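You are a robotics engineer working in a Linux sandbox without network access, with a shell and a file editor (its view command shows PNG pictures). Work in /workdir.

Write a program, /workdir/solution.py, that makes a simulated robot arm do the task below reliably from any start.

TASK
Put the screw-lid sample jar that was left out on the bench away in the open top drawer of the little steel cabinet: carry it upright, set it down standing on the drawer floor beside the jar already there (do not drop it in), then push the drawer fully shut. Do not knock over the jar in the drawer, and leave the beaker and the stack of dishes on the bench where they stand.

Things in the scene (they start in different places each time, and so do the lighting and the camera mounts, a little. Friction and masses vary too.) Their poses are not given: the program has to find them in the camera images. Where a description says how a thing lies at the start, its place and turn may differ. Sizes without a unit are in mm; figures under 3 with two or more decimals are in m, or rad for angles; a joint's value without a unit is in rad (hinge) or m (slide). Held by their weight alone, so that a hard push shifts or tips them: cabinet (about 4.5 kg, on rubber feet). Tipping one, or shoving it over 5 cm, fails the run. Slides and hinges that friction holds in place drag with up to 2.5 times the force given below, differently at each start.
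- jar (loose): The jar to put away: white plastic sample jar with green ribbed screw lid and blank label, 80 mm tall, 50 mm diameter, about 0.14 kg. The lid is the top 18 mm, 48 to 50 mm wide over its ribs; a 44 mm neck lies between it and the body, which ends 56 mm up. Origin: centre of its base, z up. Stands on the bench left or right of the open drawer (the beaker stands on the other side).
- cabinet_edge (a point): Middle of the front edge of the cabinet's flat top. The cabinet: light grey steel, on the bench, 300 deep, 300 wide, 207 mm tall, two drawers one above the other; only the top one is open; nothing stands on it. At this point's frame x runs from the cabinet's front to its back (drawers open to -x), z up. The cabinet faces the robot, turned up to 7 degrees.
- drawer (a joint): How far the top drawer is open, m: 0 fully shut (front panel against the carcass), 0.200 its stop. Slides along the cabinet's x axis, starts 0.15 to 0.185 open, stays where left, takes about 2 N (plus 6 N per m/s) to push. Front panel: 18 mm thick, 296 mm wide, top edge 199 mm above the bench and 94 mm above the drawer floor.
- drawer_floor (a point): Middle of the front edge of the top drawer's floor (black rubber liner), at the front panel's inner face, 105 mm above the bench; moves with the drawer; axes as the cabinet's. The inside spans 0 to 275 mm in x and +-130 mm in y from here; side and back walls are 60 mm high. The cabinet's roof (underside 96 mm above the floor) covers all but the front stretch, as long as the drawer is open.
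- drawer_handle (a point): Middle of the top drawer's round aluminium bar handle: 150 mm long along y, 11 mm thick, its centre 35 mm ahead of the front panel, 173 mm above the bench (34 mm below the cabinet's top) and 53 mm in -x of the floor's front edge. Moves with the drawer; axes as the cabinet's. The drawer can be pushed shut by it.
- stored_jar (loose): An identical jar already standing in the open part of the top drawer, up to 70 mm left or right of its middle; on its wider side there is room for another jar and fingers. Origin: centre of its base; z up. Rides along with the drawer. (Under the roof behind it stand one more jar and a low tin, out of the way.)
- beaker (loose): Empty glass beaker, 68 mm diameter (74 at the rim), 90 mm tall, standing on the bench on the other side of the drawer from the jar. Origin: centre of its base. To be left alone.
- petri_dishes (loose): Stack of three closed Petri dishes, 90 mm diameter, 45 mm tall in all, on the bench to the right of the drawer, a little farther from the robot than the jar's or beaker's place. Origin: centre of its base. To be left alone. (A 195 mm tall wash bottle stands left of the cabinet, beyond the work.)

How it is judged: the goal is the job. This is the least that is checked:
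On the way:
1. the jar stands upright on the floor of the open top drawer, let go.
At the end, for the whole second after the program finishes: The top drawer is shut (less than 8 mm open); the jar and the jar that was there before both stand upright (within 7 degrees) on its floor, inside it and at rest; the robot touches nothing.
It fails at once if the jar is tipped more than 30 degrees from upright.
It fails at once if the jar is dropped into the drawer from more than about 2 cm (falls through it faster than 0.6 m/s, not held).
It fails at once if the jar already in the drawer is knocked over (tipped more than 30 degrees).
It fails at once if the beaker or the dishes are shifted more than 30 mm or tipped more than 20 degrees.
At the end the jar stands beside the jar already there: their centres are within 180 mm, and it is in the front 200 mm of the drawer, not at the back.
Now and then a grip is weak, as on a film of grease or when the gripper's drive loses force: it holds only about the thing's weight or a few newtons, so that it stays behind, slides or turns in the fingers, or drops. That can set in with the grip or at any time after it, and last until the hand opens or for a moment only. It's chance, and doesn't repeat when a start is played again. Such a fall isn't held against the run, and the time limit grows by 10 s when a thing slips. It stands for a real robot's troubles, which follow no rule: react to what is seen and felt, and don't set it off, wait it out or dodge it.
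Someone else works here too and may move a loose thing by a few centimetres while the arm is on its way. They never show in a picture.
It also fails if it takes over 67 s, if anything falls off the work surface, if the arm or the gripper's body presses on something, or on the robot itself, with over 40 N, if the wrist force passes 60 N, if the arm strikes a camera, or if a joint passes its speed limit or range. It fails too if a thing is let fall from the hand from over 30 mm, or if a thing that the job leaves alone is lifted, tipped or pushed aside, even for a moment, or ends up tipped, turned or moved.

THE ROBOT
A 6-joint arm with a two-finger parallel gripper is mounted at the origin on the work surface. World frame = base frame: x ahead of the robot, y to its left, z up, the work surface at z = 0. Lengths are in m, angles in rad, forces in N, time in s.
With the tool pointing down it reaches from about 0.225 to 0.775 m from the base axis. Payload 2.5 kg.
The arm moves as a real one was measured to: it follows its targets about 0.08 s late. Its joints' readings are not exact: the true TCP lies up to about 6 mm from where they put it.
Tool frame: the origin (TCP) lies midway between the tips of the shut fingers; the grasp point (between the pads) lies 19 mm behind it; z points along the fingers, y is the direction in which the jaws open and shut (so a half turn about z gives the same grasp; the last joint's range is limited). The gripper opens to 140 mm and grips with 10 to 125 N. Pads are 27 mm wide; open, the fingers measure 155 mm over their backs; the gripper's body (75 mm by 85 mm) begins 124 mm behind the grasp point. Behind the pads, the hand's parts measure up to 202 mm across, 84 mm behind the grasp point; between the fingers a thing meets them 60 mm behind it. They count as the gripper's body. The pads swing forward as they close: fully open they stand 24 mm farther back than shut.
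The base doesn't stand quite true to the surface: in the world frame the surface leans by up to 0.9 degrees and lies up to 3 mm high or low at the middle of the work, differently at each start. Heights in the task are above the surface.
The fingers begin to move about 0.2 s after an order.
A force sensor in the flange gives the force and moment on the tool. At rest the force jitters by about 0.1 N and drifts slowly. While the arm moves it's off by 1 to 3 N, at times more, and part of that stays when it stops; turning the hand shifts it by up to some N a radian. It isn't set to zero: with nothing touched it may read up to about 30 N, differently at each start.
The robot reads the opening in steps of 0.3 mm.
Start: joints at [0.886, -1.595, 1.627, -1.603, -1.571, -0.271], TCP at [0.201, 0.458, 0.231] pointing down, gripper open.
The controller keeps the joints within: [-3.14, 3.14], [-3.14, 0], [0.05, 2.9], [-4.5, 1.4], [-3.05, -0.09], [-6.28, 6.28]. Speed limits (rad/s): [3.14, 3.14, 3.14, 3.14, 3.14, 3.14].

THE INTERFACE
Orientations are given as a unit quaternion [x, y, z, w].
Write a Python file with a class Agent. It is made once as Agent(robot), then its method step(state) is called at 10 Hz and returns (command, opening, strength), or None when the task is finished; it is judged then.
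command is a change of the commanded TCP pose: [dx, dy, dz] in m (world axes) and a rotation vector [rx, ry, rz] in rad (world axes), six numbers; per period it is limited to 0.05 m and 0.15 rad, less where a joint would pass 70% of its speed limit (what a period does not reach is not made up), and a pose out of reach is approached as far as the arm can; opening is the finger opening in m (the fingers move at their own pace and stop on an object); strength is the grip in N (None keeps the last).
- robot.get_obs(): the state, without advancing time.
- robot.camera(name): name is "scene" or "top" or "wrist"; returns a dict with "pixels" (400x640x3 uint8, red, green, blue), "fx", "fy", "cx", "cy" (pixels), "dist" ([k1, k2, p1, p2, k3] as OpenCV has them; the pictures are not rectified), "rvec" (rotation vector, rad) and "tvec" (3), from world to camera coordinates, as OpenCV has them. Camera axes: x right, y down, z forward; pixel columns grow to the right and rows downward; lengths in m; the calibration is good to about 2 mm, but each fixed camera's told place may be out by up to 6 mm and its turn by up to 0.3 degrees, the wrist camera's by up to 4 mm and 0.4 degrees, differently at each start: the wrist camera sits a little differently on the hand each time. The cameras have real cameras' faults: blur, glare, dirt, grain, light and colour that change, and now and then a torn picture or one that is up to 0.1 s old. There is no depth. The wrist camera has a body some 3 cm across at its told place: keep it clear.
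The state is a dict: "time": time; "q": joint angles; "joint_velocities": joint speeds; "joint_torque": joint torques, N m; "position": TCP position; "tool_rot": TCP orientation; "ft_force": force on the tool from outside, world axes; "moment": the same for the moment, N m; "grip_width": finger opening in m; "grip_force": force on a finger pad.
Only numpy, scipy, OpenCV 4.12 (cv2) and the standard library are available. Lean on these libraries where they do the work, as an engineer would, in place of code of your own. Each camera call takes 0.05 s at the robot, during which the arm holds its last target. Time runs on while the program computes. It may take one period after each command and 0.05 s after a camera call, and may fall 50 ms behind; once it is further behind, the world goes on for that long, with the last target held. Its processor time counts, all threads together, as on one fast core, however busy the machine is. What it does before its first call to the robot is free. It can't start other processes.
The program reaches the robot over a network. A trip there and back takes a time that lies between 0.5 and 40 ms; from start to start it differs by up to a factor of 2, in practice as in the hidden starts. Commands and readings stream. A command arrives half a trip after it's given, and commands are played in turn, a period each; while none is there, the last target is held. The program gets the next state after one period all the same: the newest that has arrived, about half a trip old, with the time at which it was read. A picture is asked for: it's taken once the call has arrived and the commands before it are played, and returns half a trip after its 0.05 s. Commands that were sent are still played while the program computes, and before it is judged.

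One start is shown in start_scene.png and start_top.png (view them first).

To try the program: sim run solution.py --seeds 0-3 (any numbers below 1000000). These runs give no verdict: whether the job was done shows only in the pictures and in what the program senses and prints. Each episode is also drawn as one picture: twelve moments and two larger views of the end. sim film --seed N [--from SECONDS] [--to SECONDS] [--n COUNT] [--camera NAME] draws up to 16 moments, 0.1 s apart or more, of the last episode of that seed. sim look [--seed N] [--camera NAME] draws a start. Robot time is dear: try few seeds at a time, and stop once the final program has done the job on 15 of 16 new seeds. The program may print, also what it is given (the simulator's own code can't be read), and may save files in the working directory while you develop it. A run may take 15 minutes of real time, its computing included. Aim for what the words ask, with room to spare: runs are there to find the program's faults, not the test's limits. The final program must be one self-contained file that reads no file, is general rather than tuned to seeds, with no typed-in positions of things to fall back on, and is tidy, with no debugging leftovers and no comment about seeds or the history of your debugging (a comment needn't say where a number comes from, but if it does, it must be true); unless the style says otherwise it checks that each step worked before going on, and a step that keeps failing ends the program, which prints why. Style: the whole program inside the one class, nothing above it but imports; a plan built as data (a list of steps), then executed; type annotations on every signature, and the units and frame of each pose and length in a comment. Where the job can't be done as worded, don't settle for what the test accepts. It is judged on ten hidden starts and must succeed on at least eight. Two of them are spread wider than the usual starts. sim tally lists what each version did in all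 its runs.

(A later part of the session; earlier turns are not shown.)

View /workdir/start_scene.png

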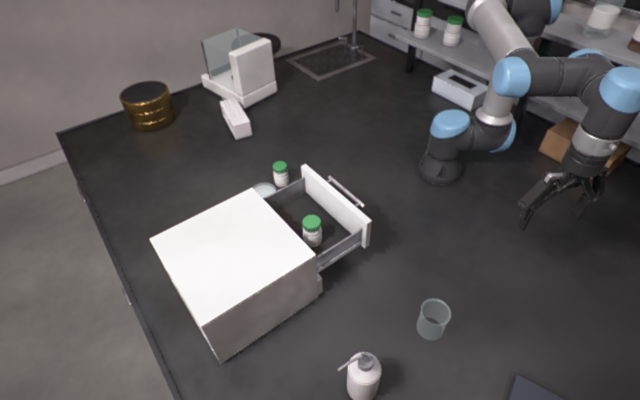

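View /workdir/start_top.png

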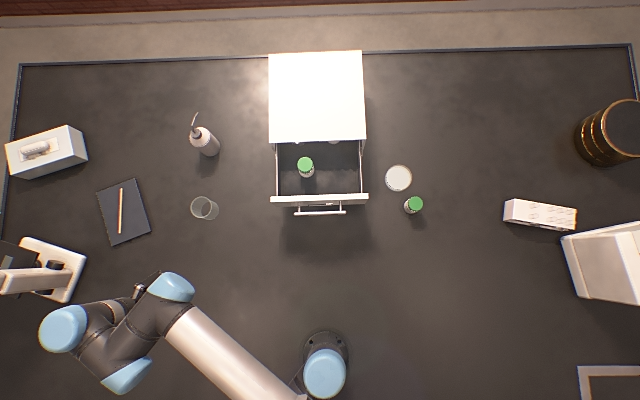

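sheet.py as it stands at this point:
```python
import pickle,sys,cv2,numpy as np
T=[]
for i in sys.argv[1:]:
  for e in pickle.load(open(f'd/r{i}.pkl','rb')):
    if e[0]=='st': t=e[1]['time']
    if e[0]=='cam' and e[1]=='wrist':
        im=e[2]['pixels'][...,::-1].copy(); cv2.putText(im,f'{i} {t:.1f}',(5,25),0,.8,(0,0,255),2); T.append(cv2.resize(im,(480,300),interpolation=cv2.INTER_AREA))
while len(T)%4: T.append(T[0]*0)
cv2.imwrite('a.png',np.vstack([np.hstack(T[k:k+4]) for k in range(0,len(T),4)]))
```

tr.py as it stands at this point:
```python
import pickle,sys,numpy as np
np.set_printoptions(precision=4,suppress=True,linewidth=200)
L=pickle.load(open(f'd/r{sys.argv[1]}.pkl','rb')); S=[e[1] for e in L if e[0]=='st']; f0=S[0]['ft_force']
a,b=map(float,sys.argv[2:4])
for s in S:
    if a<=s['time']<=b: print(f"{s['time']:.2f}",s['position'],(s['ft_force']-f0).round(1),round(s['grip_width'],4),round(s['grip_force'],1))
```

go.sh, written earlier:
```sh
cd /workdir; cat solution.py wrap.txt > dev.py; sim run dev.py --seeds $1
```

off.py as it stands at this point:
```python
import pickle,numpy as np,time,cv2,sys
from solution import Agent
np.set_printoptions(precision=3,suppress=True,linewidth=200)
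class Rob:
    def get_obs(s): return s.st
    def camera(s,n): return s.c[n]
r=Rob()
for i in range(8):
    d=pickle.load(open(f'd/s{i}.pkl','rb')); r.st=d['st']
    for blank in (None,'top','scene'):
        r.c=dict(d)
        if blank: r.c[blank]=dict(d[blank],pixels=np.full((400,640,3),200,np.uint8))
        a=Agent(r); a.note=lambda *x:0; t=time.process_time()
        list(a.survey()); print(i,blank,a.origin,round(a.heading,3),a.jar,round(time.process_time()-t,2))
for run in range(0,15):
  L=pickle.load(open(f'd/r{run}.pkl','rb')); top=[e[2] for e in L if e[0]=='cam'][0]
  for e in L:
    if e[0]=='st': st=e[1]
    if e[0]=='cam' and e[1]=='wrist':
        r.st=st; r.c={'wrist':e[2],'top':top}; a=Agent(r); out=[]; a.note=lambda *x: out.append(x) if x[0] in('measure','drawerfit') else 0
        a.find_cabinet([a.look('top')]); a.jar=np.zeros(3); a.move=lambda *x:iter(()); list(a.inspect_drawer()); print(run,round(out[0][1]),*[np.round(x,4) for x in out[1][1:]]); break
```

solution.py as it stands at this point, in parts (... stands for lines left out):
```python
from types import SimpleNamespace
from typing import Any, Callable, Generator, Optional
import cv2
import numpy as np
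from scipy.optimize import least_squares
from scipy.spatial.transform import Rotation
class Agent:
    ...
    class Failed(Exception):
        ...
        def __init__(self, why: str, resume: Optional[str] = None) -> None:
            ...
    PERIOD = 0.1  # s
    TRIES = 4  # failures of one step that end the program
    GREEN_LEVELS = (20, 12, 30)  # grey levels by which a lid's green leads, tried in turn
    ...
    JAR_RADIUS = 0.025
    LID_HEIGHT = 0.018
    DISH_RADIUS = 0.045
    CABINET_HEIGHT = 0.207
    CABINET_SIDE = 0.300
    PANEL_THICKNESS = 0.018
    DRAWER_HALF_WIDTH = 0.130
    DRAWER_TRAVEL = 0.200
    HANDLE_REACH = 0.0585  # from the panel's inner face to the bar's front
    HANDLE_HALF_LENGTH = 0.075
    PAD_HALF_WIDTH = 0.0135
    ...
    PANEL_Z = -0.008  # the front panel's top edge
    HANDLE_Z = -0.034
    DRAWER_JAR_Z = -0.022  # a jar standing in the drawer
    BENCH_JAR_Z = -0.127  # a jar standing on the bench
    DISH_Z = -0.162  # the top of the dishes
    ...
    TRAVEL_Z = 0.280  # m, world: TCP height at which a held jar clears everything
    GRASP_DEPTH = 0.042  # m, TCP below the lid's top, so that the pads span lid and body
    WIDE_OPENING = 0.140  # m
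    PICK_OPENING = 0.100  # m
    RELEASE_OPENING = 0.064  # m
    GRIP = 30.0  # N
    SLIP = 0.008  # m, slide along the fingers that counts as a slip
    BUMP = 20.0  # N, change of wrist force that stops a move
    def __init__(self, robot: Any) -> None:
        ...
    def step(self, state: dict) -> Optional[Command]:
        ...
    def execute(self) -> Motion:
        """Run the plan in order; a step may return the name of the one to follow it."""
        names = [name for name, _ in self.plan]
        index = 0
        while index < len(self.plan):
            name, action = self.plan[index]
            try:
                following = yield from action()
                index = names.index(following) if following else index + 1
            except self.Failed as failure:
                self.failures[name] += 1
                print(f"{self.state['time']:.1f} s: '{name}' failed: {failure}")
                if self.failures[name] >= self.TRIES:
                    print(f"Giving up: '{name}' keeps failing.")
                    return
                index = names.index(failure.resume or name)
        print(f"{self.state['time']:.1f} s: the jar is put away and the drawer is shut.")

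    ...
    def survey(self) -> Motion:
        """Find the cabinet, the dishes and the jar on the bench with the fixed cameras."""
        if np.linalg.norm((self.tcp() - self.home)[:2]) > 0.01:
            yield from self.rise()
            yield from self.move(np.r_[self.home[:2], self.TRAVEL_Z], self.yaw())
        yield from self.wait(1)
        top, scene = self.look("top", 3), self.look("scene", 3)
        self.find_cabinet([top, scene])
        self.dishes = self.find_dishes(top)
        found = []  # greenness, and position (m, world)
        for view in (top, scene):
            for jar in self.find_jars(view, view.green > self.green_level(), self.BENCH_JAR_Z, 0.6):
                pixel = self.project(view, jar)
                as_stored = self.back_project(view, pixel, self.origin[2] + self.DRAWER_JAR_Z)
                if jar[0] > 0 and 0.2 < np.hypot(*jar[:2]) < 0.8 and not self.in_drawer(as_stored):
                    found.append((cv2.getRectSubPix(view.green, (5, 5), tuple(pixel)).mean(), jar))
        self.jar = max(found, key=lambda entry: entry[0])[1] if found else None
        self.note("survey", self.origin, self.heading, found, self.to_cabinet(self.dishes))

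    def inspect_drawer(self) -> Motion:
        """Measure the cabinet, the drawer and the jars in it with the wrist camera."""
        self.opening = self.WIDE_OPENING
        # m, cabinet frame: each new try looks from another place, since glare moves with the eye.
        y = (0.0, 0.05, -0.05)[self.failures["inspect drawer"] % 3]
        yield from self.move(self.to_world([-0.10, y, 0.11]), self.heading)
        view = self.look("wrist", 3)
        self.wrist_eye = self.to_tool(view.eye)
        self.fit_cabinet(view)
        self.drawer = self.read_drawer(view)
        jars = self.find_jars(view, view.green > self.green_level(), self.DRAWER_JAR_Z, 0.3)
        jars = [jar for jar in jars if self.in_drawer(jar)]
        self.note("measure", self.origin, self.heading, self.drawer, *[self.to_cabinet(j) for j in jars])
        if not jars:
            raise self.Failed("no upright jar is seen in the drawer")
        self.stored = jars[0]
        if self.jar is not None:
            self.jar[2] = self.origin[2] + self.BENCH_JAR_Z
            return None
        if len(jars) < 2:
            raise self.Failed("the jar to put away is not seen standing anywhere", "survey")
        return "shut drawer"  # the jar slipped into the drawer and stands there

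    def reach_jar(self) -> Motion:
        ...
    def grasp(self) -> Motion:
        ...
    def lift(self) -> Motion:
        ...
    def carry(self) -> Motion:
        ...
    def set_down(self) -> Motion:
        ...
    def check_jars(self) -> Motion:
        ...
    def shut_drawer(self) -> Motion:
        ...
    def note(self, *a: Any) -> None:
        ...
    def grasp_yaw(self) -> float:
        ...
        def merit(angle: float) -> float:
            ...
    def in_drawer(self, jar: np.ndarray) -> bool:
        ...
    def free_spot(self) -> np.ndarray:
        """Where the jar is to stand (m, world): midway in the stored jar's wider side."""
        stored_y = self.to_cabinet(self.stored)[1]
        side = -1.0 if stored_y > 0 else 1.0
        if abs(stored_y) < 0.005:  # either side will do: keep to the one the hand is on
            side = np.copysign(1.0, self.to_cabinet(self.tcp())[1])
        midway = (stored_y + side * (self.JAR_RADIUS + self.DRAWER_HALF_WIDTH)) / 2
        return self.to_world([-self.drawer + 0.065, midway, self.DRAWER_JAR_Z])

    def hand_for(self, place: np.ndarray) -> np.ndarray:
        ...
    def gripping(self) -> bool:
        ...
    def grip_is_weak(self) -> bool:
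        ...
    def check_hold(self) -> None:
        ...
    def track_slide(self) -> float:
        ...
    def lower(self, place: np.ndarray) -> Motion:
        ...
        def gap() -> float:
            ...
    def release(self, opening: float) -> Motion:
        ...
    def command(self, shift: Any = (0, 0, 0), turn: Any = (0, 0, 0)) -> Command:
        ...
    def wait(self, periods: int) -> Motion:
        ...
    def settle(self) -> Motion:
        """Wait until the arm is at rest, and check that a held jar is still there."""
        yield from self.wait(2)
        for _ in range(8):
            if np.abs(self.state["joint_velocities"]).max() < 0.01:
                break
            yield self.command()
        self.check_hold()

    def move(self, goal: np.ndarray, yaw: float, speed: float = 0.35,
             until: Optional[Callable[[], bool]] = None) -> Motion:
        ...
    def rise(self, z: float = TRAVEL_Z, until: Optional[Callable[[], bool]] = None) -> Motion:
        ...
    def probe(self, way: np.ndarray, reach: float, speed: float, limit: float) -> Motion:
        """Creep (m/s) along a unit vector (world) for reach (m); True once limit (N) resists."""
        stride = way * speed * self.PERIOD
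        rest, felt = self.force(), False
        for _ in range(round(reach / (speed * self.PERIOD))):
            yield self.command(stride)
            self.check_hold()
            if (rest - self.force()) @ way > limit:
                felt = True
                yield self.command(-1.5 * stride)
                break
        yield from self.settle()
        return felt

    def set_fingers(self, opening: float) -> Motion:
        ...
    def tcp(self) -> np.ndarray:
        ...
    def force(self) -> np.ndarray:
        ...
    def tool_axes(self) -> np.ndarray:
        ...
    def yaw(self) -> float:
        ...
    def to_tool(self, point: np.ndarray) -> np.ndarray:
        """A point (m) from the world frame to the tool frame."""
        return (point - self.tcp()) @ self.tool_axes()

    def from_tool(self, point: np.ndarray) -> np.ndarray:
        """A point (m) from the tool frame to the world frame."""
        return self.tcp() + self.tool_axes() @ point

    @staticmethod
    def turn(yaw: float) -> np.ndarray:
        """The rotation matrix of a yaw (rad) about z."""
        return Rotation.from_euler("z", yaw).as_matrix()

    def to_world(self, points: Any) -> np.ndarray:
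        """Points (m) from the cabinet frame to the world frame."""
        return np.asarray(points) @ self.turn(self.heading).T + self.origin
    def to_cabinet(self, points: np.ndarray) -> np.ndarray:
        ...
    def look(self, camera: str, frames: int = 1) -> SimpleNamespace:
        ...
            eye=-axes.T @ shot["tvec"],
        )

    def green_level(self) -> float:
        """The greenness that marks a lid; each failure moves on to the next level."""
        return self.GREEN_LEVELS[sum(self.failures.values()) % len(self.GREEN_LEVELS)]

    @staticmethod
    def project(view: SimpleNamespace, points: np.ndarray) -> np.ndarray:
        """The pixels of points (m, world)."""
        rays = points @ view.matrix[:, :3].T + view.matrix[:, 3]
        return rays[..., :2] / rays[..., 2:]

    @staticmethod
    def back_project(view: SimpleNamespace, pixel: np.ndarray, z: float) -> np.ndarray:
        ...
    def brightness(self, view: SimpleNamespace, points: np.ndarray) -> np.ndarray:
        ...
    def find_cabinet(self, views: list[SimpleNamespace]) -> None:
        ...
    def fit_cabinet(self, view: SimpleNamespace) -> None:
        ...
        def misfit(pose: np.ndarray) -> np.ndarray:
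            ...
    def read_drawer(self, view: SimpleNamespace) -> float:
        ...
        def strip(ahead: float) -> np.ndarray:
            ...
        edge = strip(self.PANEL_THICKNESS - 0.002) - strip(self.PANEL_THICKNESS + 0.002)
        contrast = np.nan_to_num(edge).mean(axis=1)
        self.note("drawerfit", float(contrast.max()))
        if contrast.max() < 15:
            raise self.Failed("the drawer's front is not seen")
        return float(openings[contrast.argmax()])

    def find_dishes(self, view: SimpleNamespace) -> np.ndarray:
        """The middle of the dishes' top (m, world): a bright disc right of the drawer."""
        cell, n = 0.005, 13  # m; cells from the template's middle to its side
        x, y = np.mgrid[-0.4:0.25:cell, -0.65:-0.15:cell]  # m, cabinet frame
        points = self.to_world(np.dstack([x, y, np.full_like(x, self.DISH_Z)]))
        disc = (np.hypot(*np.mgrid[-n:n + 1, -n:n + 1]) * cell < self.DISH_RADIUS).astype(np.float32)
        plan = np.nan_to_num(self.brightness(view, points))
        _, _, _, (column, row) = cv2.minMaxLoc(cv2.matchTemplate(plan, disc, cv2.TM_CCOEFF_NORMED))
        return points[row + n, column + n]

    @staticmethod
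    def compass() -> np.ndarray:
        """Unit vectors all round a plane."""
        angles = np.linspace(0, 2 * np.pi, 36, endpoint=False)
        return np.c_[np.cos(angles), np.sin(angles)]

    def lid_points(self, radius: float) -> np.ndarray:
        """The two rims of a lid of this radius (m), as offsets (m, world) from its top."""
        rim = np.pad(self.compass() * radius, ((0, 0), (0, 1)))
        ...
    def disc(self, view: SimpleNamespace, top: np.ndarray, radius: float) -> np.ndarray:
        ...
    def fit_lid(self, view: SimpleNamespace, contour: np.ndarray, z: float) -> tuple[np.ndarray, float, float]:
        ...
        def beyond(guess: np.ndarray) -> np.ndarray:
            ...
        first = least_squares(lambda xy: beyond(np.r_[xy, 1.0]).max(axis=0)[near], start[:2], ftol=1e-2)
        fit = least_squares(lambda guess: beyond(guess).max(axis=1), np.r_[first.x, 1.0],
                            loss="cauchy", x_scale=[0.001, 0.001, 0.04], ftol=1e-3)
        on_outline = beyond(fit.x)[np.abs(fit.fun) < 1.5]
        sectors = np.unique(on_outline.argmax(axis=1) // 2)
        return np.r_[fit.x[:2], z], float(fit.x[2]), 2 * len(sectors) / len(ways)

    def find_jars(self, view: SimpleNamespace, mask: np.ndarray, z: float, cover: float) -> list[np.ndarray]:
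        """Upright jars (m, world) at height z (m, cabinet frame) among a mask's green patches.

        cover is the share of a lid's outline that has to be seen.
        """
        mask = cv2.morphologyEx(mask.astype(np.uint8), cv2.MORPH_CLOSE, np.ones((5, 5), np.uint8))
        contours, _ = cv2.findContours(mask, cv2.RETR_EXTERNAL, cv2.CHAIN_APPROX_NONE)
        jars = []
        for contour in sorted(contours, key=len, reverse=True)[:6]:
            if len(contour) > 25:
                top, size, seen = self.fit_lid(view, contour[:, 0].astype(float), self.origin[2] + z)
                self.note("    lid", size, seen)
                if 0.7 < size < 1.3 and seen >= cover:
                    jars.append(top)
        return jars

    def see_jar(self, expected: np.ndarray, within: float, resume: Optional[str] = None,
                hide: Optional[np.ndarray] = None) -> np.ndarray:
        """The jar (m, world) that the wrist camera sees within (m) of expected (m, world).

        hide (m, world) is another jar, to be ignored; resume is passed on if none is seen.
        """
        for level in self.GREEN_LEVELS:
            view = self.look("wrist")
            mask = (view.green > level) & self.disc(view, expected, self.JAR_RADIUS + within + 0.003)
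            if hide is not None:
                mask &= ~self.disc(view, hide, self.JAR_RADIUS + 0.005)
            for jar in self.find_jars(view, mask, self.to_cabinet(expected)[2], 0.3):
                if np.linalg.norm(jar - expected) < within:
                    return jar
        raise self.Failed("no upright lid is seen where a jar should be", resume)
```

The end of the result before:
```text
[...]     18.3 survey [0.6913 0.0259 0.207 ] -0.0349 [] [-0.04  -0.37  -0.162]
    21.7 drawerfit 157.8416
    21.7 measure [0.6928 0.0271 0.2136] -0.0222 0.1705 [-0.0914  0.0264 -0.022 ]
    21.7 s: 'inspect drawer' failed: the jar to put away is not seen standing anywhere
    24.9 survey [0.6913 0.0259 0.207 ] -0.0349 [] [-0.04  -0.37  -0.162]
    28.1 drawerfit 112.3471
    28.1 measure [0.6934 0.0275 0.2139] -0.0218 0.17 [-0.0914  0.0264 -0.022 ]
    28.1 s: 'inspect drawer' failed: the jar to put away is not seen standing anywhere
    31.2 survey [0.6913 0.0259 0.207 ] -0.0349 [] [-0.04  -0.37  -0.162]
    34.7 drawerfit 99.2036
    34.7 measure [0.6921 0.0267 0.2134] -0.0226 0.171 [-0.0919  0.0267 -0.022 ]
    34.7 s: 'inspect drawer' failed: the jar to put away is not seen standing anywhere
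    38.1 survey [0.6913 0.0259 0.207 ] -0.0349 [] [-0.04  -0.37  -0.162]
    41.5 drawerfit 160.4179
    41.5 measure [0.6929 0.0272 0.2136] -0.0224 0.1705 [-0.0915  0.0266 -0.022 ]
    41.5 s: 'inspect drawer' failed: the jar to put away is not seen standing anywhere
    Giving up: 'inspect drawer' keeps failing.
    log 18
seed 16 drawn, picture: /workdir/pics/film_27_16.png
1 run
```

```bash
cd /workdir; sim film --seed 14 --from 9.4 --to 10.9 --n 16 --camera wrist; python3 sheet.py 17; python3 tr.py 17 18.4 19.3; sim tally
```

View /workdir/pics/film_25_14.png

View /workdir/pics/film_26_15.png

View /workdir/pics/film_27_16.png

```text
picture: /workdir/pics/part_0_14.png
18.43 [ 0.5834 -0.0048  0.2795] [ 1.1 -1.7  0.5] 0.0481 29.8
18.53 [ 0.5835 -0.0048  0.2759] [ 0.7 -1.4  0.2] 0.0481 29.8
18.63 [ 0.5836 -0.0048  0.2666] [ 0.5 -0.9  0.5] 0.0481 29.8
18.73 [ 0.5836 -0.0048  0.2526] [ 0.8 -1.7  1. ] 0.0481 29.8
18.83 [ 0.5835 -0.0048  0.2361] [ 0.  -1.  -0.3] 0.0481 29.8
18.93 [ 0.5835 -0.0048  0.2196] [-0.7 -1.5 -0. ] 0.0595 0.0
19.03 [ 0.5831 -0.0047  0.2068] [ 0.3 -1.8 -2.5] 0.06 0.0
19.13 [ 0.5833 -0.0048  0.2049] [ 0.1 -1.6  0.3] 0.06 0.0
19.23 [ 0.5834 -0.0048  0.2049] [ 0.5 -1.9  0.6] 0.0439 0.0
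version 1, cap.py: 8 runs, on seeds 0-7; peak wrist force 0 N, highest fall 0 mm, largest shift of a thing to be left alone 0 mm
version 2, dev.py: 1 runs, on seeds 0; peak wrist force 1 N, highest fall 0 mm, largest shift of a thing to be left alone 0 mm
version 3, dev.py: 2 runs, on seeds 0-1; peak wrist force 22 N, highest fall 0 mm, largest shift of a thing to be left alone 178 mm
version 4, dev.py: 4 runs, on seeds 2-5; peak wrist force 17 N, highest fall 0 mm, largest shift of a thing to be left alone 171 mm
version 5, dev.py: 8 runs, on seeds 6-13; peak wrist force 15 N, highest fall 0 mm, largest shift of a thing to be left alone 185 mm
version 6, dev.py: 1 runs, on seeds 11; peak wrist force 13 N, highest fall 0 mm, largest shift of a thing to be left alone 155 mm
version 7, inj.py: 1 runs, on seeds 14; peak wrist force 6 N, highest fall 108 mm, largest shift of a thing to be left alone 0 mm
version 8, inj.py: 1 runs, on seeds 15; peak wrist force 6 N, highest fall 55 mm, largest shift of a thing to be left alone 0 mm
version 9, inj.py: 1 runs, on seeds 16; peak wrist force 6 N, highest fall 207 mm, largest shift of a thing to be left alone 0 mm
The program as it stands hasn't run.
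```

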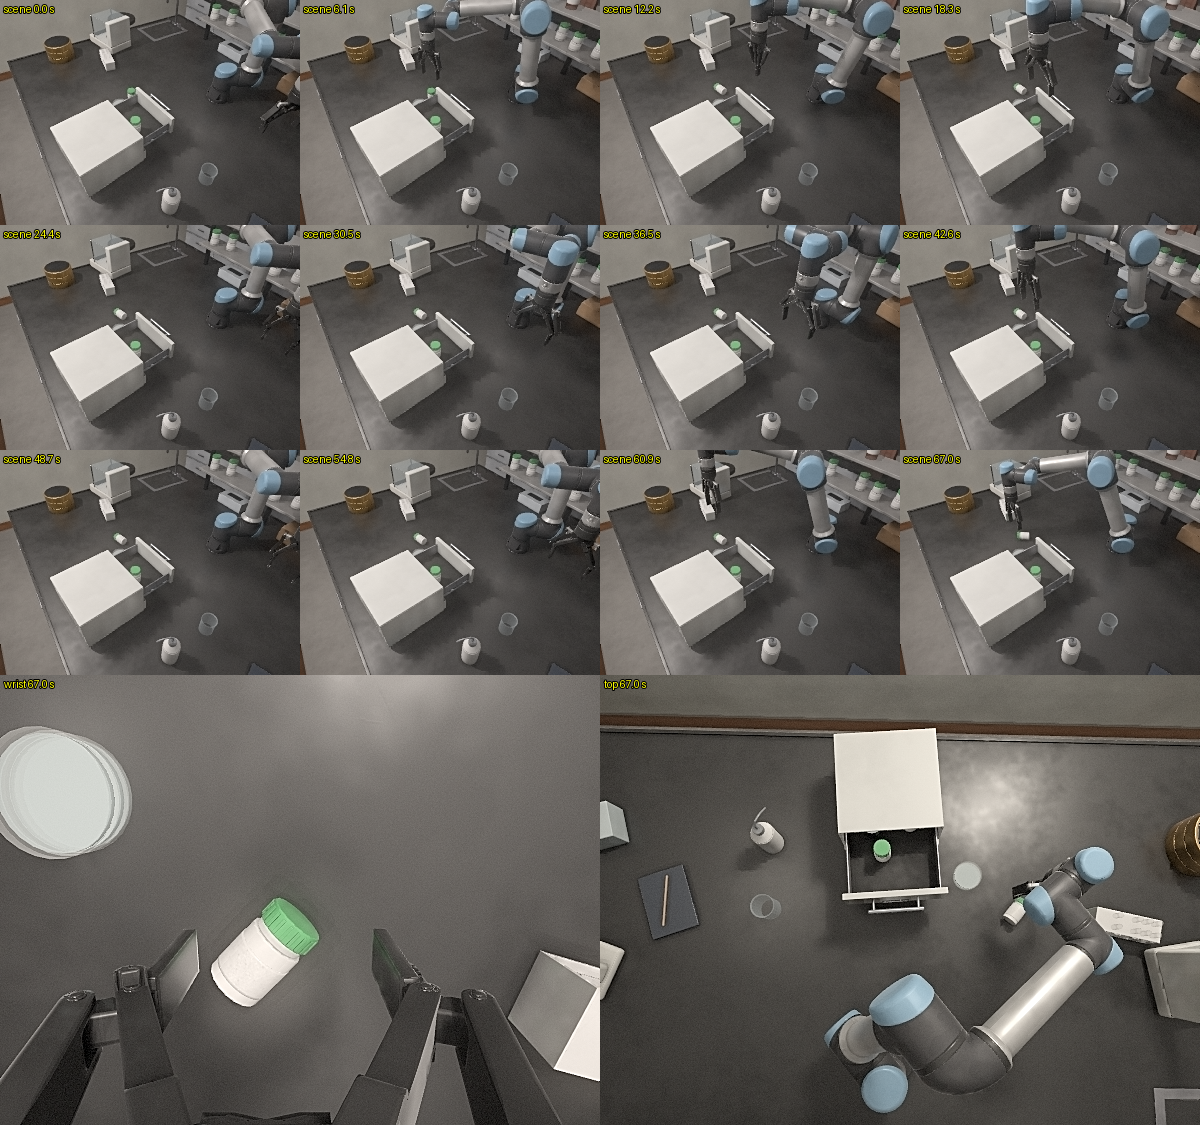

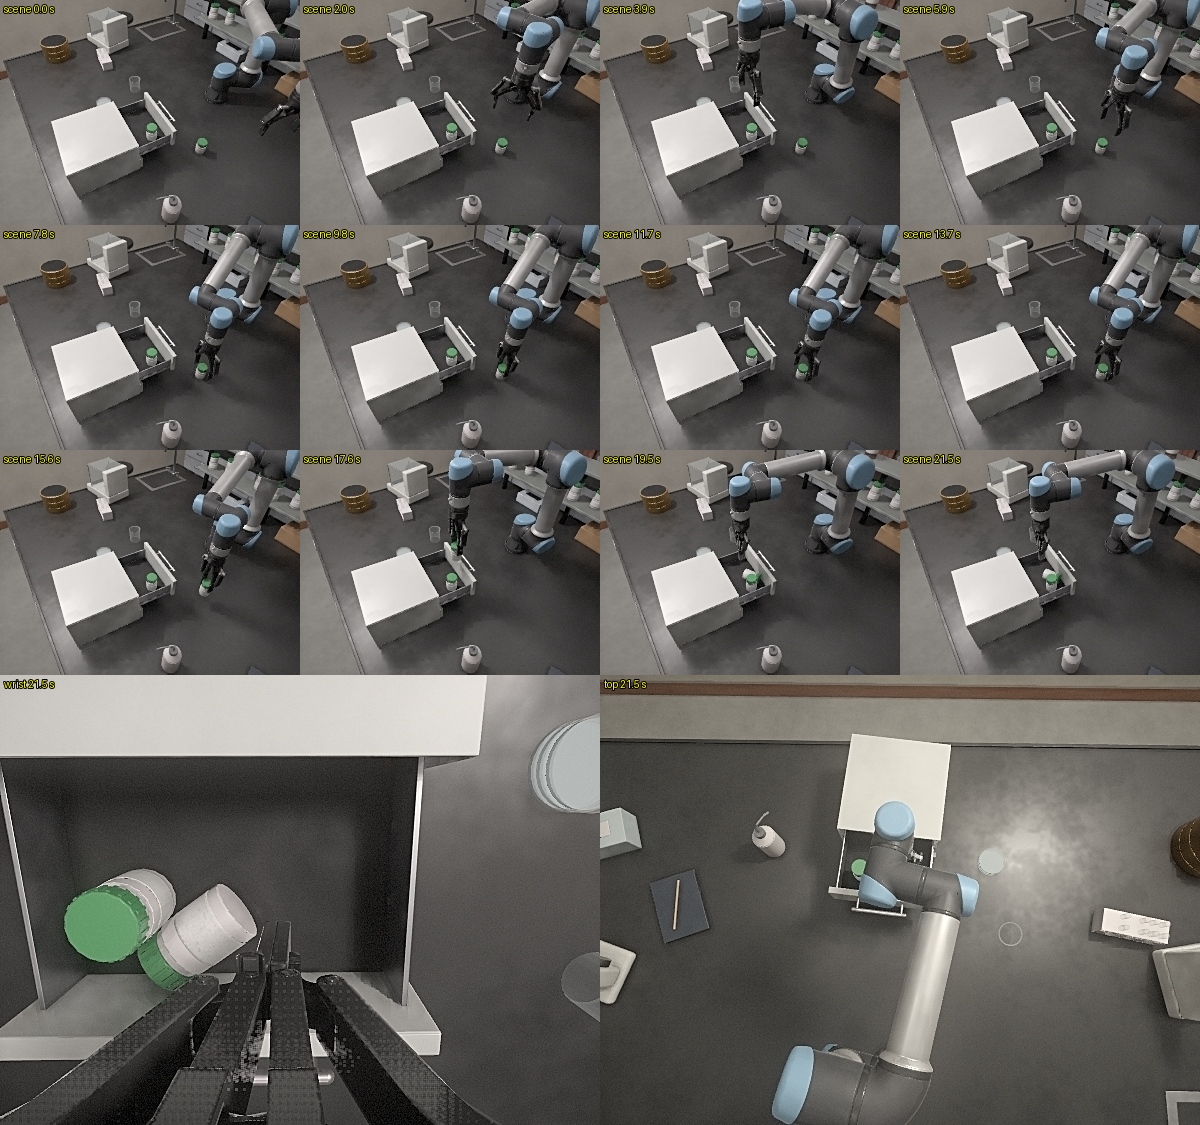

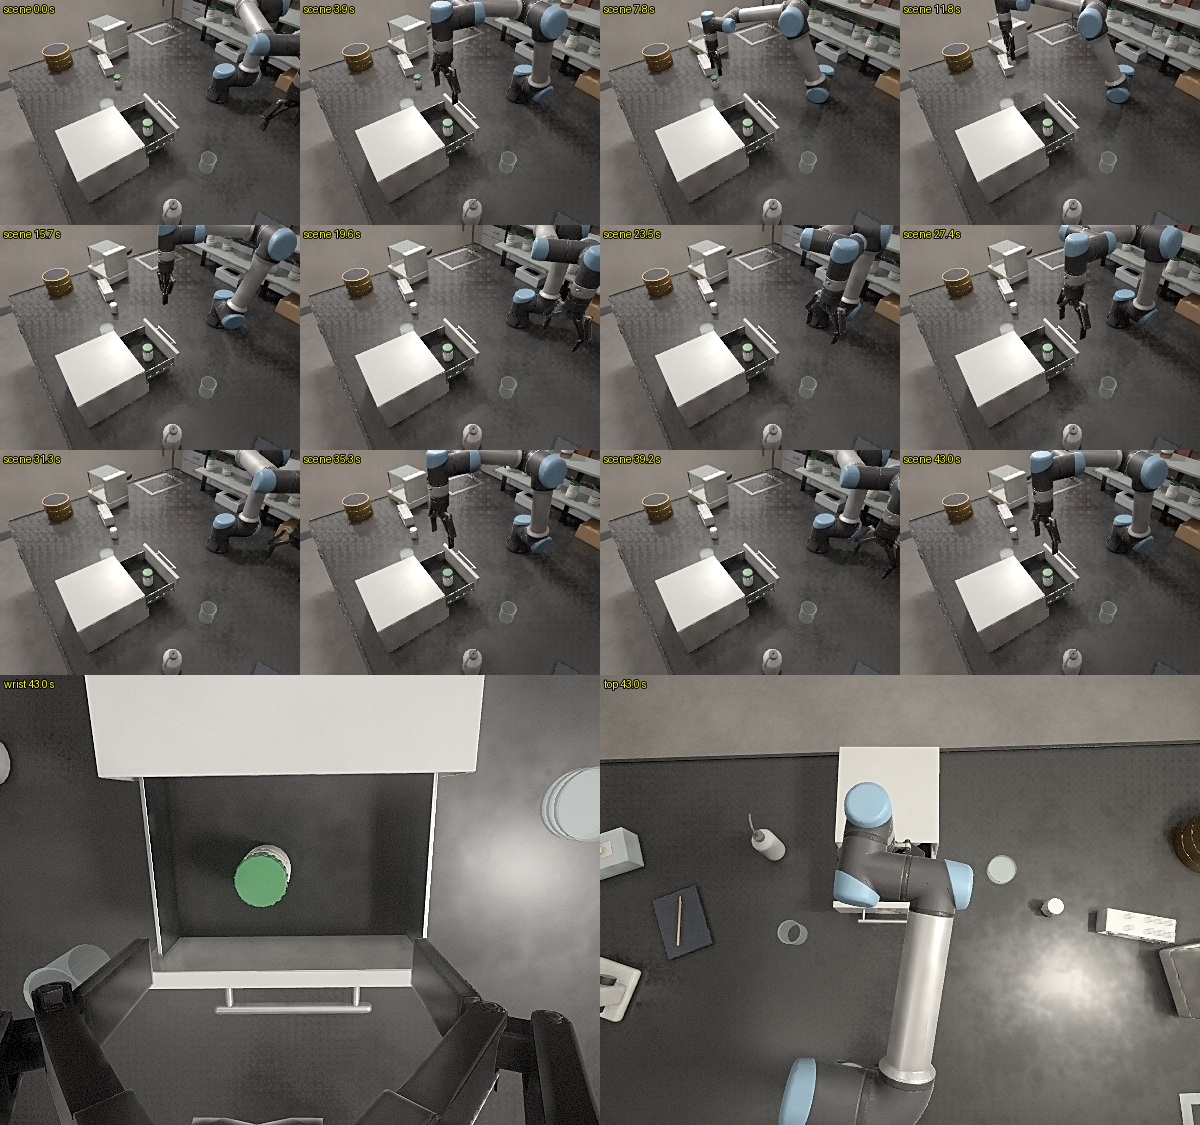

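```bash
cd /workdir; cat > z2.py <<'E'
import pickle,numpy as np
from solution import Agent
class Rob:
    def get_obs(s): return s.st
    def camera(s,n): return s.c[n]
r=Rob()
for run in range(1,19):
  o=[]
  for e in pickle.load(open(f'd/r{run}.pkl','rb')):
    if e[0]=='st': st=e[1]
    if e[0]=='cam' and e[1]=='wrist' and st['grip_width']>0.09 and st['position'][2]<0.13:
        r.st=st; r.c={'wrist':e[2]}; a=Agent(r); a.note=lambda *x:o.append((round(st['time']),round(x[1],2),round(x[2],2))); a.origin[2]=.211
        try: a.see_jar(np.r_[st['position'][:2],.084],.04)
        except Exception: pass
  print(run,o)
E
python3 z2.py | sed 's/np.float64//g'
```

```text
1 [(6, 0.98, 1.0), (8, 0.97, 1.0)]
2 [(6, 0.99, 0.61), (8, 0.99, 0.56), (14, 1.0, 0.56), (14, 1.0, 0.56), (15, 0.99, 0.56)]
3 [(7, 1.0, 1.0), (8, 0.98, 1.0)]
4 [(6, 0.95, 1.0), (7, 0.95, 1.0)]
5 [(6, 0.96, 1.0), (7, 0.96, 1.0), (8, 0.92, 1.0)]
6 [(7, 1.01, 1.0), (8, 0.99, 0.94)]
7 [(6, 0.96, 1.0), (7, 0.98, 1.0)]
8 [(7, 1.01, 0.89), (8, 0.99, 0.72)]
9 [(6, 0.98, 1.0), (7, 0.98, 1.0), (8, 0.96, 1.0)]
10 [(7, 0.98, 0.94), (8, 0.99, 1.0), (9, 0.97, 1.0)]
11 []
12 [(6, 1.01, 1.0), (7, 0.98, 1.0)]
13 [(8, 0.98, 0.78), (9, 0.95, 0.72)]
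14 [(7, 0.99, 1.0), (7, 1.75, 0.17), (8, 1.0, 1.0), (9, 0.98, 1.0)]
15 [(7, 0.99, 1.0), (7, 21.56, 0.06), (8, 0.96, 1.0)]
16 [(7, 0.99, 1.0), (8, 0.97, 1.0), (63, 0.7, 0.39), (63, 0.73, 0.39), (63, 0.72, 0.39), (64, 0.76, 0.39)]
17 [(7, 0.92, 0.56), (7, 0.99, 0.44), (8, 0.95, 1.0), (13, 0.96, 0.94), (14, 0.95, 1.0)]
18 [(8, 0.99, 1.0), (8, 0.99, 1.0), (10, 0.98, 0.94)]
```

```bash
cd /workdir; cat > ed.py <<'E'
s=open('solution.py').read()
def rep(a,b):
    global s
    assert s.count(a)==1,(s.count(a),a); s=s.replace(a,b)
rep("TRIES = 4","TRIES = 3")
rep('''            try:
                following = yield from action()''','''            try:
                self.check_hold()
                following = yield from action()''')
rep('''                index = names.index(failure.resume or name)
''','''                index = names.index(failure.resume or name)
                yield from self.wait(3)
''')
rep('''mask: np.ndarray, z: float, cover: float) -> list[np.ndarray]:''','''mask: np.ndarray, z: float,
                  cover: float, leeway: float) -> list[np.ndarray]:''')
rep("cover is the share of a lid's outline that has to be seen.","cover is the share of a lid's outline that has to be seen, leeway the share by\n        which its size may be off.")
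rep("if 0.7 < size < 1.3 and","if abs(size - 1) < leeway and")
rep("self.BENCH_JAR_Z, 0.6):","self.BENCH_JAR_Z, 0.6, 0.3):")
rep("self.DRAWER_JAR_Z, 0.3)","self.DRAWER_JAR_Z, 0.3, 0.2)")
rep("self.to_cabinet(expected)[2], 0.3):","self.to_cabinet(expected)[2], 0.3, leeway):")
rep("        for level in self.GREEN_LEVELS:","        leeway = 0.2 if self.held is None else 0.3  # a jar that slides changes its apparent size\n        for level in self.GREEN_LEVELS:")
open('solution.py','w').write(s)
E
python3 ed.py; cat solution.py wrap.txt > per.py; cat >> per.py <<'E'
_B3=Agent
class Agent(_B3):
    def __init__(s,r):
        super().__init__(r); s.plan=s.plan[:2]
E
sim run per.py --seeds 100-123 > o.txt; grep -v "   lid\|cabfit\|drawn\|peaks\|printed\|put away and" o.txt | sed 's/np.float32//g; s/array//g' | cut -c1-230
```

```text
seed 100: ran (4.99 s, 0.07 s of it while the program computed)
    0.1 survey [0.7176 0.0352 0.207 ] -0.1047 [((69.36165), ([ 0.49515206, -0.34964662,  0.08      ])), ((58.77441), ([ 0.48829527, -0.34930977,  0.08      ]))] [-0.09  -0.37  -0.162]
    3.5 drawerfit 105.5709
    3.5 measure [0.7206 0.0433 0.2076] -0.0985 0.183 [-0.0458  0.0253 -0.022 ]
    log 22
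seed 101: ran (5.18 s)
    0.1 survey [ 0.7106 -0.0052  0.207 ] 0.0349 [((58.91249), ([ 0.40462723, -0.27878871,  0.08      ])), ((30.44191), ([ 0.40601893, -0.27889333,  0.08      ]))] [-0.095 -0.235 -0.162]
    3.6 drawerfit 143.2448
    3.6 measure [ 0.7093 -0.0033  0.2122] 0.0409 0.1575 [-0.0858 -0.0201 -0.022 ]
    log 19
seed 102: ran (5.19 s)
    0.1 survey [ 0.7092 -0.0348  0.207 ] -0.0349 [((50.16261), ([ 0.40514633, -0.37249983,  0.08      ])), ((58.863235), ([ 0.39990245, -0.37267328,  0.08      ]))] [-0.06  -0.29  -0.162]
    3.6 drawerfit 150.7999
    3.6 measure [ 0.7136 -0.0366  0.205 ] -0.0311 0.1725 [-0.0339  0.025  -0.022 ]
    log 21
seed 103: ran (4.83 s, 0.05 s of it while the program computed)
    0.1 survey [0.6758 0.0761 0.207 ] 0.1047 [((79.86132), ([ 0.4831845 , -0.44826744,  0.08      ])), ((77.615585), ([ 0.48060714, -0.46748952,  0.08      ]))] [-0.16  -0.4   -0.162]
    3.3 drawerfit 73.0553
    3.3 measure [0.6797 0.0746 0.2086] 0.1001 0.1775 [-0.0627 -0.0562 -0.022 ]
    log 20
seed 104: ran (5.0 s, 0.05 s of it while the program computed)
    0.1 survey [0.6399 0.0132 0.207 ] -0.1047 [((58.931744), ([0.53436227, 0.27452545, 0.08      ])), ((40.980244), ([0.53802915, 0.27066651, 0.08      ]))] [ 0.035 -0.31  -0.162]
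    3.4 drawerfit 131.3475
    3.4 measure [0.6477 0.0095 0.2092] -0.075 0.1625 [-0.0572  0.0185 -0.022 ]
    log 24
seed 105: ran (5.24 s, 0.07 s of it while the program computed)
    0.1 survey [ 0.71  -0.03   0.207] 0.0 [((58.924667), ([0.50530634, 0.32343587, 0.08      ])), ((71.987434), ([0.48691368, 0.30648522, 0.08      ]))] [-0.085 -0.28  -0.162]
    3.7 drawerfit 176.6925
    3.7 measure [ 0.712  -0.0327  0.2127] 0.0237 0.1625 [-0.0521  0.0415 -0.022 ]
    log 26
seed 106: ran (5.17 s, 0.06 s of it while the program computed)
    0.1 survey [ 0.72  -0.005  0.207] 0.0 [((78.10757), ([0.40454215, 0.46704851, 0.08      ]))] [-0.14  -0.32  -0.162]
    3.7 drawerfit 167.291
    3.7 measure [ 7.213e-01 -2.000e-04  2.140e-01] 0.004 0.18 [-0.0771 -0.0484 -0.022 ]
    log 23
seed 107: ran (5.12 s)
    0.1 survey [ 0.6886 -0.027   0.207 ] 0.0698 [((88.115036), ([ 0.43372744, -0.43901941,  0.08      ])), ((67.31597), ([ 0.43419233, -0.43707134,  0.08      ]))] [-0.12  -0.305 -0.162]
    3.6 drawerfit 106.6217
    3.6 measure [ 0.6893 -0.0231  0.2081] 0.0744 0.1655 [-0.0911  0.0648 -0.022 ]
    log 25
seed 108: ran (4.91 s, 0.05 s of it while the program computed)
    0.1 survey [0.6369 0.0428 0.207 ] -0.0349 [((54.89875), ([0.55617462, 0.32903063, 0.08      ])), ((52.842552), ([0.54266671, 0.32423774, 0.08      ]))] [-0.055 -0.32  -0.162]
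    3.3 drawerfit 177.103
    3.3 measure [0.6442 0.0492 0.213 ] -0.024 0.1555 [-0.0796 -0.0487 -0.022 ]
    log 27
seed 109: ran (5.15 s, 0.05 s of it while the program computed)
    0.1 survey [0.7056 0.0054 0.207 ] -0.0349 [((73.920746), ([0.59695152, 0.30266413, 0.08      ])), ((34.59681), ([0.59764041, 0.31762664, 0.08      ]))] [-0.05  -0.355 -0.162]
    3.6 drawerfit 102.3307
    3.6 measure [0.7155 0.0036 0.2148] -0.0297 0.1675 [-0.0524  0.021  -0.022 ]
    log 29
seed 110: ran (5.03 s, 0.07 s of it while the program computed)
    0.1 survey [ 0.62  -0.045  0.207] 0.0 [((35.270966), ([ 0.48147594, -0.27022272,  0.08      ]))] [ 0.03  -0.265 -0.162]
    3.5 drawerfit 153.7574
    3.5 measure [ 0.6307 -0.0427  0.207 ] 0.0156 0.159 [-0.0612 -0.05   -0.022 ]
    log 28
seed 111: ran (5.42 s)
    0.1 survey [ 0.6791 -0.1064  0.207 ] 0.0349 [((60.53721), ([ 0.45195862, -0.39373214,  0.08      ]))] [-0.06  -0.225 -0.162]
    3.9 drawerfit 141.368
    3.9 measure [ 0.6834 -0.1024  0.213 ] 0.0581 0.175 [-0.0642 -0.0199 -0.022 ]
    log 30
seed 112: ran (4.43 s, 0.06 s of it while the program computed)
    0.1 survey [0.6351 0.1595 0.207 ] -0.1047 [((64.57417), ([0.51629304, 0.31899896, 0.08      ]))] [ 0.06  -0.435 -0.162]
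    2.9 drawerfit 204.0943
    2.9 measure [0.6381 0.1597 0.2085] -0.0949 0.15 [-0.0656  0.0563 -0.022 ]
    log 31
seed 113: ran (4.84 s, 0.06 s of it while the program computed)
    0.1 survey [0.6443 0.0325 0.207 ] 0.0349 [((59.94537), ([0.40002074, 0.35785054, 0.08      ])), ((14.853558), ([0.38591205, 0.34863905, 0.08      ]))] [-0.03  -0.375 -0.162]
    3.3 drawerfit 90.8074
    3.3 measure [0.6495 0.0299 0.2123] 0.0405 0.1645 [-0.0455 -0.0574 -0.022 ]
    log 32
seed 114: ran (5.27 s, 0.05 s of it while the program computed)
    0.1 survey [ 0.6975 -0.0607  0.207 ] 0.0349 [((66.2839), ([0.35538957, 0.42374842, 0.08      ])), ((70.86656), ([0.35924173, 0.43831488, 0.08      ]))] [-0.11  -0.26  -0.162]
    3.8 drawerfit 152.678
    3.8 measure [ 0.7004 -0.0587  0.2085] 0.0661 0.1685 [-0.0508 -0.0105 -0.022 ]
    log 33
seed 115: ran (4.83 s, 0.07 s of it while the program computed)
    0.1 survey [0.6534 0.0457 0.207 ] 0.0698 [((57.54016), ([ 0.41157536, -0.412226  ,  0.08      ])), ((52.91759), ([ 0.41163962, -0.42803862,  0.08      ]))] [-0.025 -0.33  -0.162]
    3.3 drawerfit 187.3836
    3.3 measure [0.6585 0.0498 0.2044] 0.0914 0.1485 [-0.0342 -0.0266 -0.022 ]
    log 34
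seed 116: ran (4.98 s, 0.05 s of it while the program computed)
    0.1 survey [0.7009 0.0284 0.207 ] 0.1047 [((55.493916), ([0.47599301, 0.33900561, 0.08      ])), ((69.41864), ([0.47104304, 0.33100307, 0.08      ]))] [-0.15  -0.325 -0.162]
    3.5 drawerfit 53.1068
    3.5 measure [0.714  0.0278 0.2142] 0.1196 0.1645 [-0.0843 -0.0324 -0.022 ]
    log 35
seed 117: ran (4.78 s, 0.05 s of it while the program computed)
    0.1 survey [0.6631 0.0769 0.207 ] -0.0349 [((87.9526), ([ 0.37988627, -0.31757947,  0.08      ])), ((76.21738), ([ 0.37848488, -0.32217319,  0.08      ]))] [-0.09  -0.35  -0.162]
    3.2 drawerfit 163.5723
    3.2 measure [0.6706 0.0754 0.2085] -0.0192 0.1665 [-0.0607  0.0741 -0.022 ]
    log 36
seed 118: ran (5.23 s)
    0.1 survey [ 0.6983 -0.0488  0.207 ] -0.0698 [((61.939285), ([ 0.42009334, -0.29437089,  0.08      ])), ((56.81015), ([ 0.40955988, -0.29569741,  0.08      ]))] [-0.065 -0.29  -0.162]
    3.7 drawerfit 115.5104
    3.7 measure [ 0.703  -0.0476  0.2076] -0.0582 0.167 [-0.0805  0.0215 -0.022 ]
    log 37
seed 119: ran (5.13 s)
    0.1 survey [ 0.7038 -0.0488  0.207 ] -0.1047 [((67.28288), ([ 0.48782894, -0.3771953 ,  0.08      ])), ((44.18186), ([ 0.47960207, -0.39582167,  0.08      ]))] [-0.03  -0.285 -0.162]
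    3.6 drawerfit 87.6648
    3.6 measure [ 0.706  -0.0507  0.2113] -0.0747 0.1745 [-0.1115  0.0255 -0.022 ]
    log 38
seed 120: ran (5.43 s)
    0.1 survey [ 0.6704 -0.1417  0.207 ] 0.0349 [((80.80528), ([0.43533528, 0.2623513 , 0.08      ]))] [-0.135 -0.22  -0.162]
    3.9 drawerfit 46.0984
    3.9 measure [ 0.6735 -0.1364  0.2072] 0.0481 0.168 [-0.0576  0.0478 -0.022 ]
    log 39
seed 121: ran (5.31 s, 0.05 s of it while the program computed)
    0.1 survey [ 0.6929 -0.0709  0.207 ] 0.0349 [((71.12031), ([ 0.42282743, -0.45508631,  0.08      ])), ((62.277573), ([ 0.42576146, -0.43923183,  0.08      ]))] [-0.135 -0.255 -0.162]
    3.8 drawerfit 160.4702
    3.8 measure [ 0.7057 -0.0713  0.2109] 0.0376 0.169 [-0.0811  0.0503 -0.022 ]
    log 40
seed 122: ran (5.38 s)
    0.1 survey [ 0.6482 -0.1205  0.207 ] -0.0698 [((55.41152), ([ 0.48822246, -0.40953851,  0.08      ]))] [ 0.12  -0.255 -0.162]
    3.8 drawerfit 168.2706
    3.8 measure [ 0.6522 -0.1222  0.2089] -0.0575 0.1765 [-0.1236  0.0496 -0.022 ]
    log 41
seed 123: ran (5.43 s)
    0.1 survey [ 0.6881 -0.1233  0.207 ] -0.0698 [((44.519077), ([ 0.53859388, -0.44494725,  0.08      ]))] [-0.175 -0.555 -0.162]
    3.9 drawerfit 169.7469
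    3.9 measure [ 0.6924 -0.1225  0.2131] -0.0577 0.1545 [-0.0713  0.0639 -0.022 ]
    log 42
24 run
```

```bash
cd /workdir; cat > z3.py <<'E'
import pickle,cv2,numpy as np
from solution import Agent
class Rob:
    def get_obs(s): return s.st
    def camera(s,n): return s.c[n]
r=Rob(); T=[]
for run in (28,41,42,39,23,18):
  L=pickle.load(open(f'd/r{run}.pkl','rb')); r.st=L[0][1]; r.c={e[1]:e[2] for e in L[:12] if e[0]=='cam'}
  a=Agent(r); a.note=lambda *x: print(run,np.round(x[1:],2)) if 'lid' in x[0] else 0; list(a.survey()); row=[]
  for n in ('top','scene'):
    v=a.look(n); im=r.c[n]['pixels'][...,::-1].copy()
    for p,c in ((a.jar,(0,0,255)),(a.dishes,(255,0,0))): cv2.circle(im,tuple(a.project(v,p).round().astype(int)),20,c,1)
    row.append(im[20:340,80:560])
  T.append(np.hstack(row))
cv2.imwrite('a.png',np.vstack([np.hstack(T[k:k+2]) for k in (0,2,4)]))
E
python3 z3.py
```

View /workdir/a.png

```text
28 [0.96 1.  ]
28 [0.82 1.  ]
28 [1.09 1.  ]
28 [1.68 0.72]
28 [0.72 0.61]
28 [1.   0.44]
28 [1.11 0.67]
41 [1.07 1.  ]
41 [0.91 1.  ]
41 [1.61 0.72]
41 [0.75 0.94]
41 [1.53 0.72]
41 [0.7  0.83]
42 [2.54 0.28]
42 [1.07 1.  ]
42 [0.91 1.  ]
39 [2.46 0.28]
39 [1.13 1.  ]
39 [1.02 1.  ]
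39 [0.99 1.  ]
23 [1.03 1.  ]
23 [0.5  0.67]
23 [1.01 1.  ]
23 [1.2 1. ]
23 [1.15 0.72]
23 [1.31 0.67]
18 [1.03 1.  ]
18 [0.84 1.  ]
```

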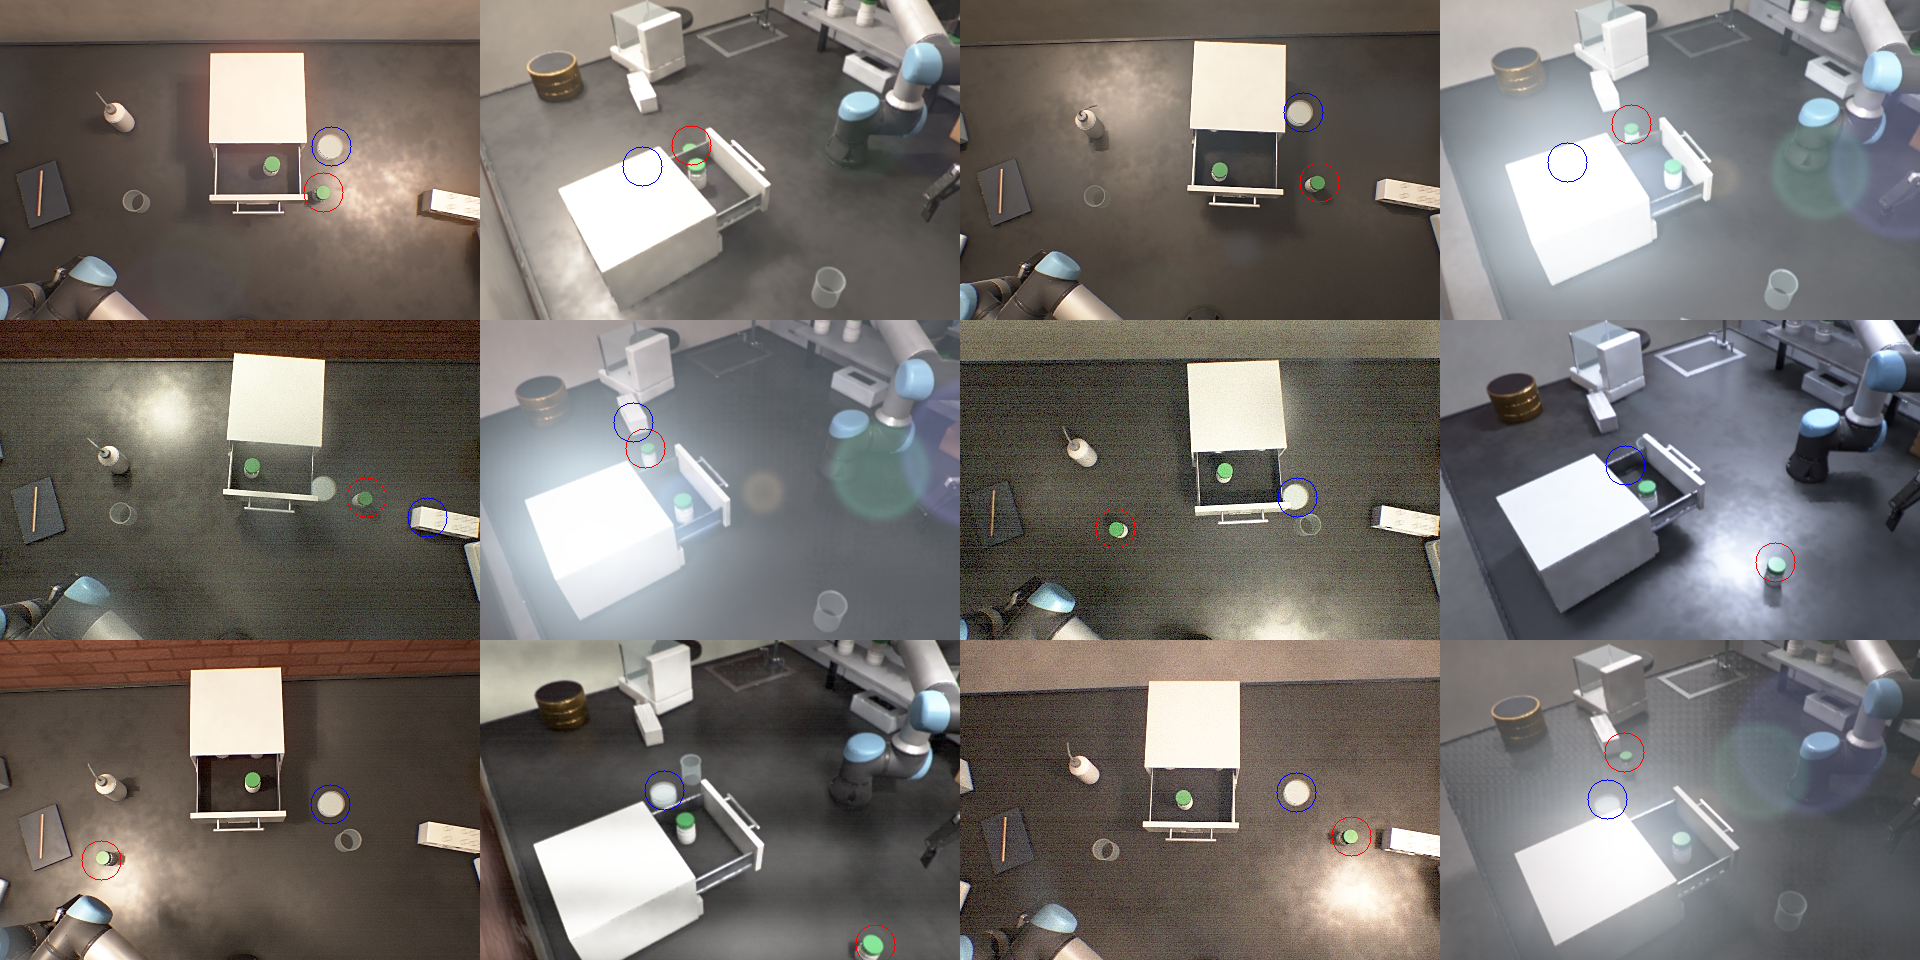

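```bash
cd /workdir; cp solution.py old.py; cat > ed.py <<'E'
s=open('solution.py').read()
i=s.index('    def find_dishes'); j=s.index('    @staticmethod\n    def compass')
s=s[:i]+'''    def find_dishes(self, view: SimpleNamespace) -> np.ndarray:
        """The middle of the dishes' top (m, world): a bright disc right of the drawer."""
        cell = 0.005  # m
        x, y = np.mgrid[-0.4:0.25:cell, -0.65:-0.15:cell]  # m, cabinet frame
        points = self.to_world(np.dstack([x, y, np.full_like(x, self.DISH_Z)]))
        slopes = np.nan_to_num(np.gradient(self.brightness(view, points)))
        slopes /= np.hypot(*slopes) + 5  # only their direction counts, unless they are faint
        offsets = np.mgrid[-12:13, -12:13] * cell
        ring = np.abs(np.hypot(*offsets) - self.DISH_RADIUS) < cell
        score = sum(cv2.filter2D(slope, -1, -offset * ring) for slope, offset in zip(slopes, offsets))
        _, _, _, (column, row) = cv2.minMaxLoc(score)
        return points[row, column]

'''+s[j:]
s=s.replace("-self.drawer + 0.065","-self.drawer + 0.062")
open('solution.py','w').write(s)
E
python3 ed.py; cat > z4.py <<'E'
import pickle,numpy as np,solution,old
class Rob:
    def get_obs(s): return s.st
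    def camera(s,n): return s.c[n]
r=Rob()
for run in range(1,43):
  L=pickle.load(open(f'd/r{run}.pkl','rb')); r.st=L[0][1]; r.c={e[1]:e[2] for e in L[:12] if e[0]=='cam'}
  o=[]
  for M in (old,solution):
    a=M.Agent(r); V=[a.look(n) for n in r.c]; a.find_cabinet(V); o.append(a.to_cabinet(a.find_dishes(V[0]))[:2])
  if np.abs(o[0]-o[1]).max()>.011: print(run,np.round(o,3).ravel())
E
python3 z4.py; sh go.sh 110 | grep -v "   lid\|cabfit"
```

```text
10 [-0.22  -0.545 -0.095 -0.19 ]
seed 110: ran (67.4 s, 0.05 s of it while the program computed)
  peaks (forces smoothed over 0.04 s; joint_speed as a share of its limit): {'wrist_N': 4.15, 'joint_speed': 0.45}
  printed:
    0.1 survey [ 0.62  -0.045  0.207] 0.0 [(np.float32(35.270966), array([ 0.48147594, -0.27022272,  0.08      ]))] [ 0.03  -0.26  -0.162]
    3.5 drawerfit 153.2956
    3.5 measure [ 0.6307 -0.0427  0.207 ] 0.0156 0.159 [-0.0612 -0.05   -0.022 ]
    5.8 jar [ 0.4964 -0.2766  0.08  ] -1.309
    9.8 jar [ 0.4952 -0.269   0.08  ] 1.309
    13.8 jar [ 0.4949 -0.2772  0.08  ] -1.309
    17.7 jar [ 0.4952 -0.269   0.08  ] 1.309
    21.7 jar [ 0.4949 -0.2772  0.08  ] -1.309
    25.7 s: 'reach jar' failed: the hand does not come to rest above the jar
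    26.0 jar [ 0.4952 -0.269   0.08  ] 1.309
    30.0 jar [ 0.4949 -0.2772  0.08  ] -1.309
    34.0 jar [ 0.4952 -0.269   0.08  ] 1.309
    37.9 jar [ 0.4949 -0.2772  0.08  ] -1.309
    41.9 jar [ 0.4952 -0.269   0.08  ] 1.309
    45.9 s: 'reach jar' failed: the hand does not come to rest above the jar
    46.2 jar [ 0.4948 -0.2772  0.08  ] -1.309
    50.2 jar [ 0.4952 -0.269   0.08  ] 1.309
    54.1 jar [ 0.4949 -0.2772  0.08  ] -1.309
    58.1 jar [ 0.4952 -0.269   0.08  ] 1.309
    62.1 jar [ 0.4949 -0.2772  0.08  ] -1.309
    log 43
    66.1 s: 'reach jar' failed: the hand does not come to rest above the jar
    Giving up: 'reach jar' keeps failing.
    log 44
seed 110 drawn, picture: /workdir/pics/film_52_110.png
1 run
```

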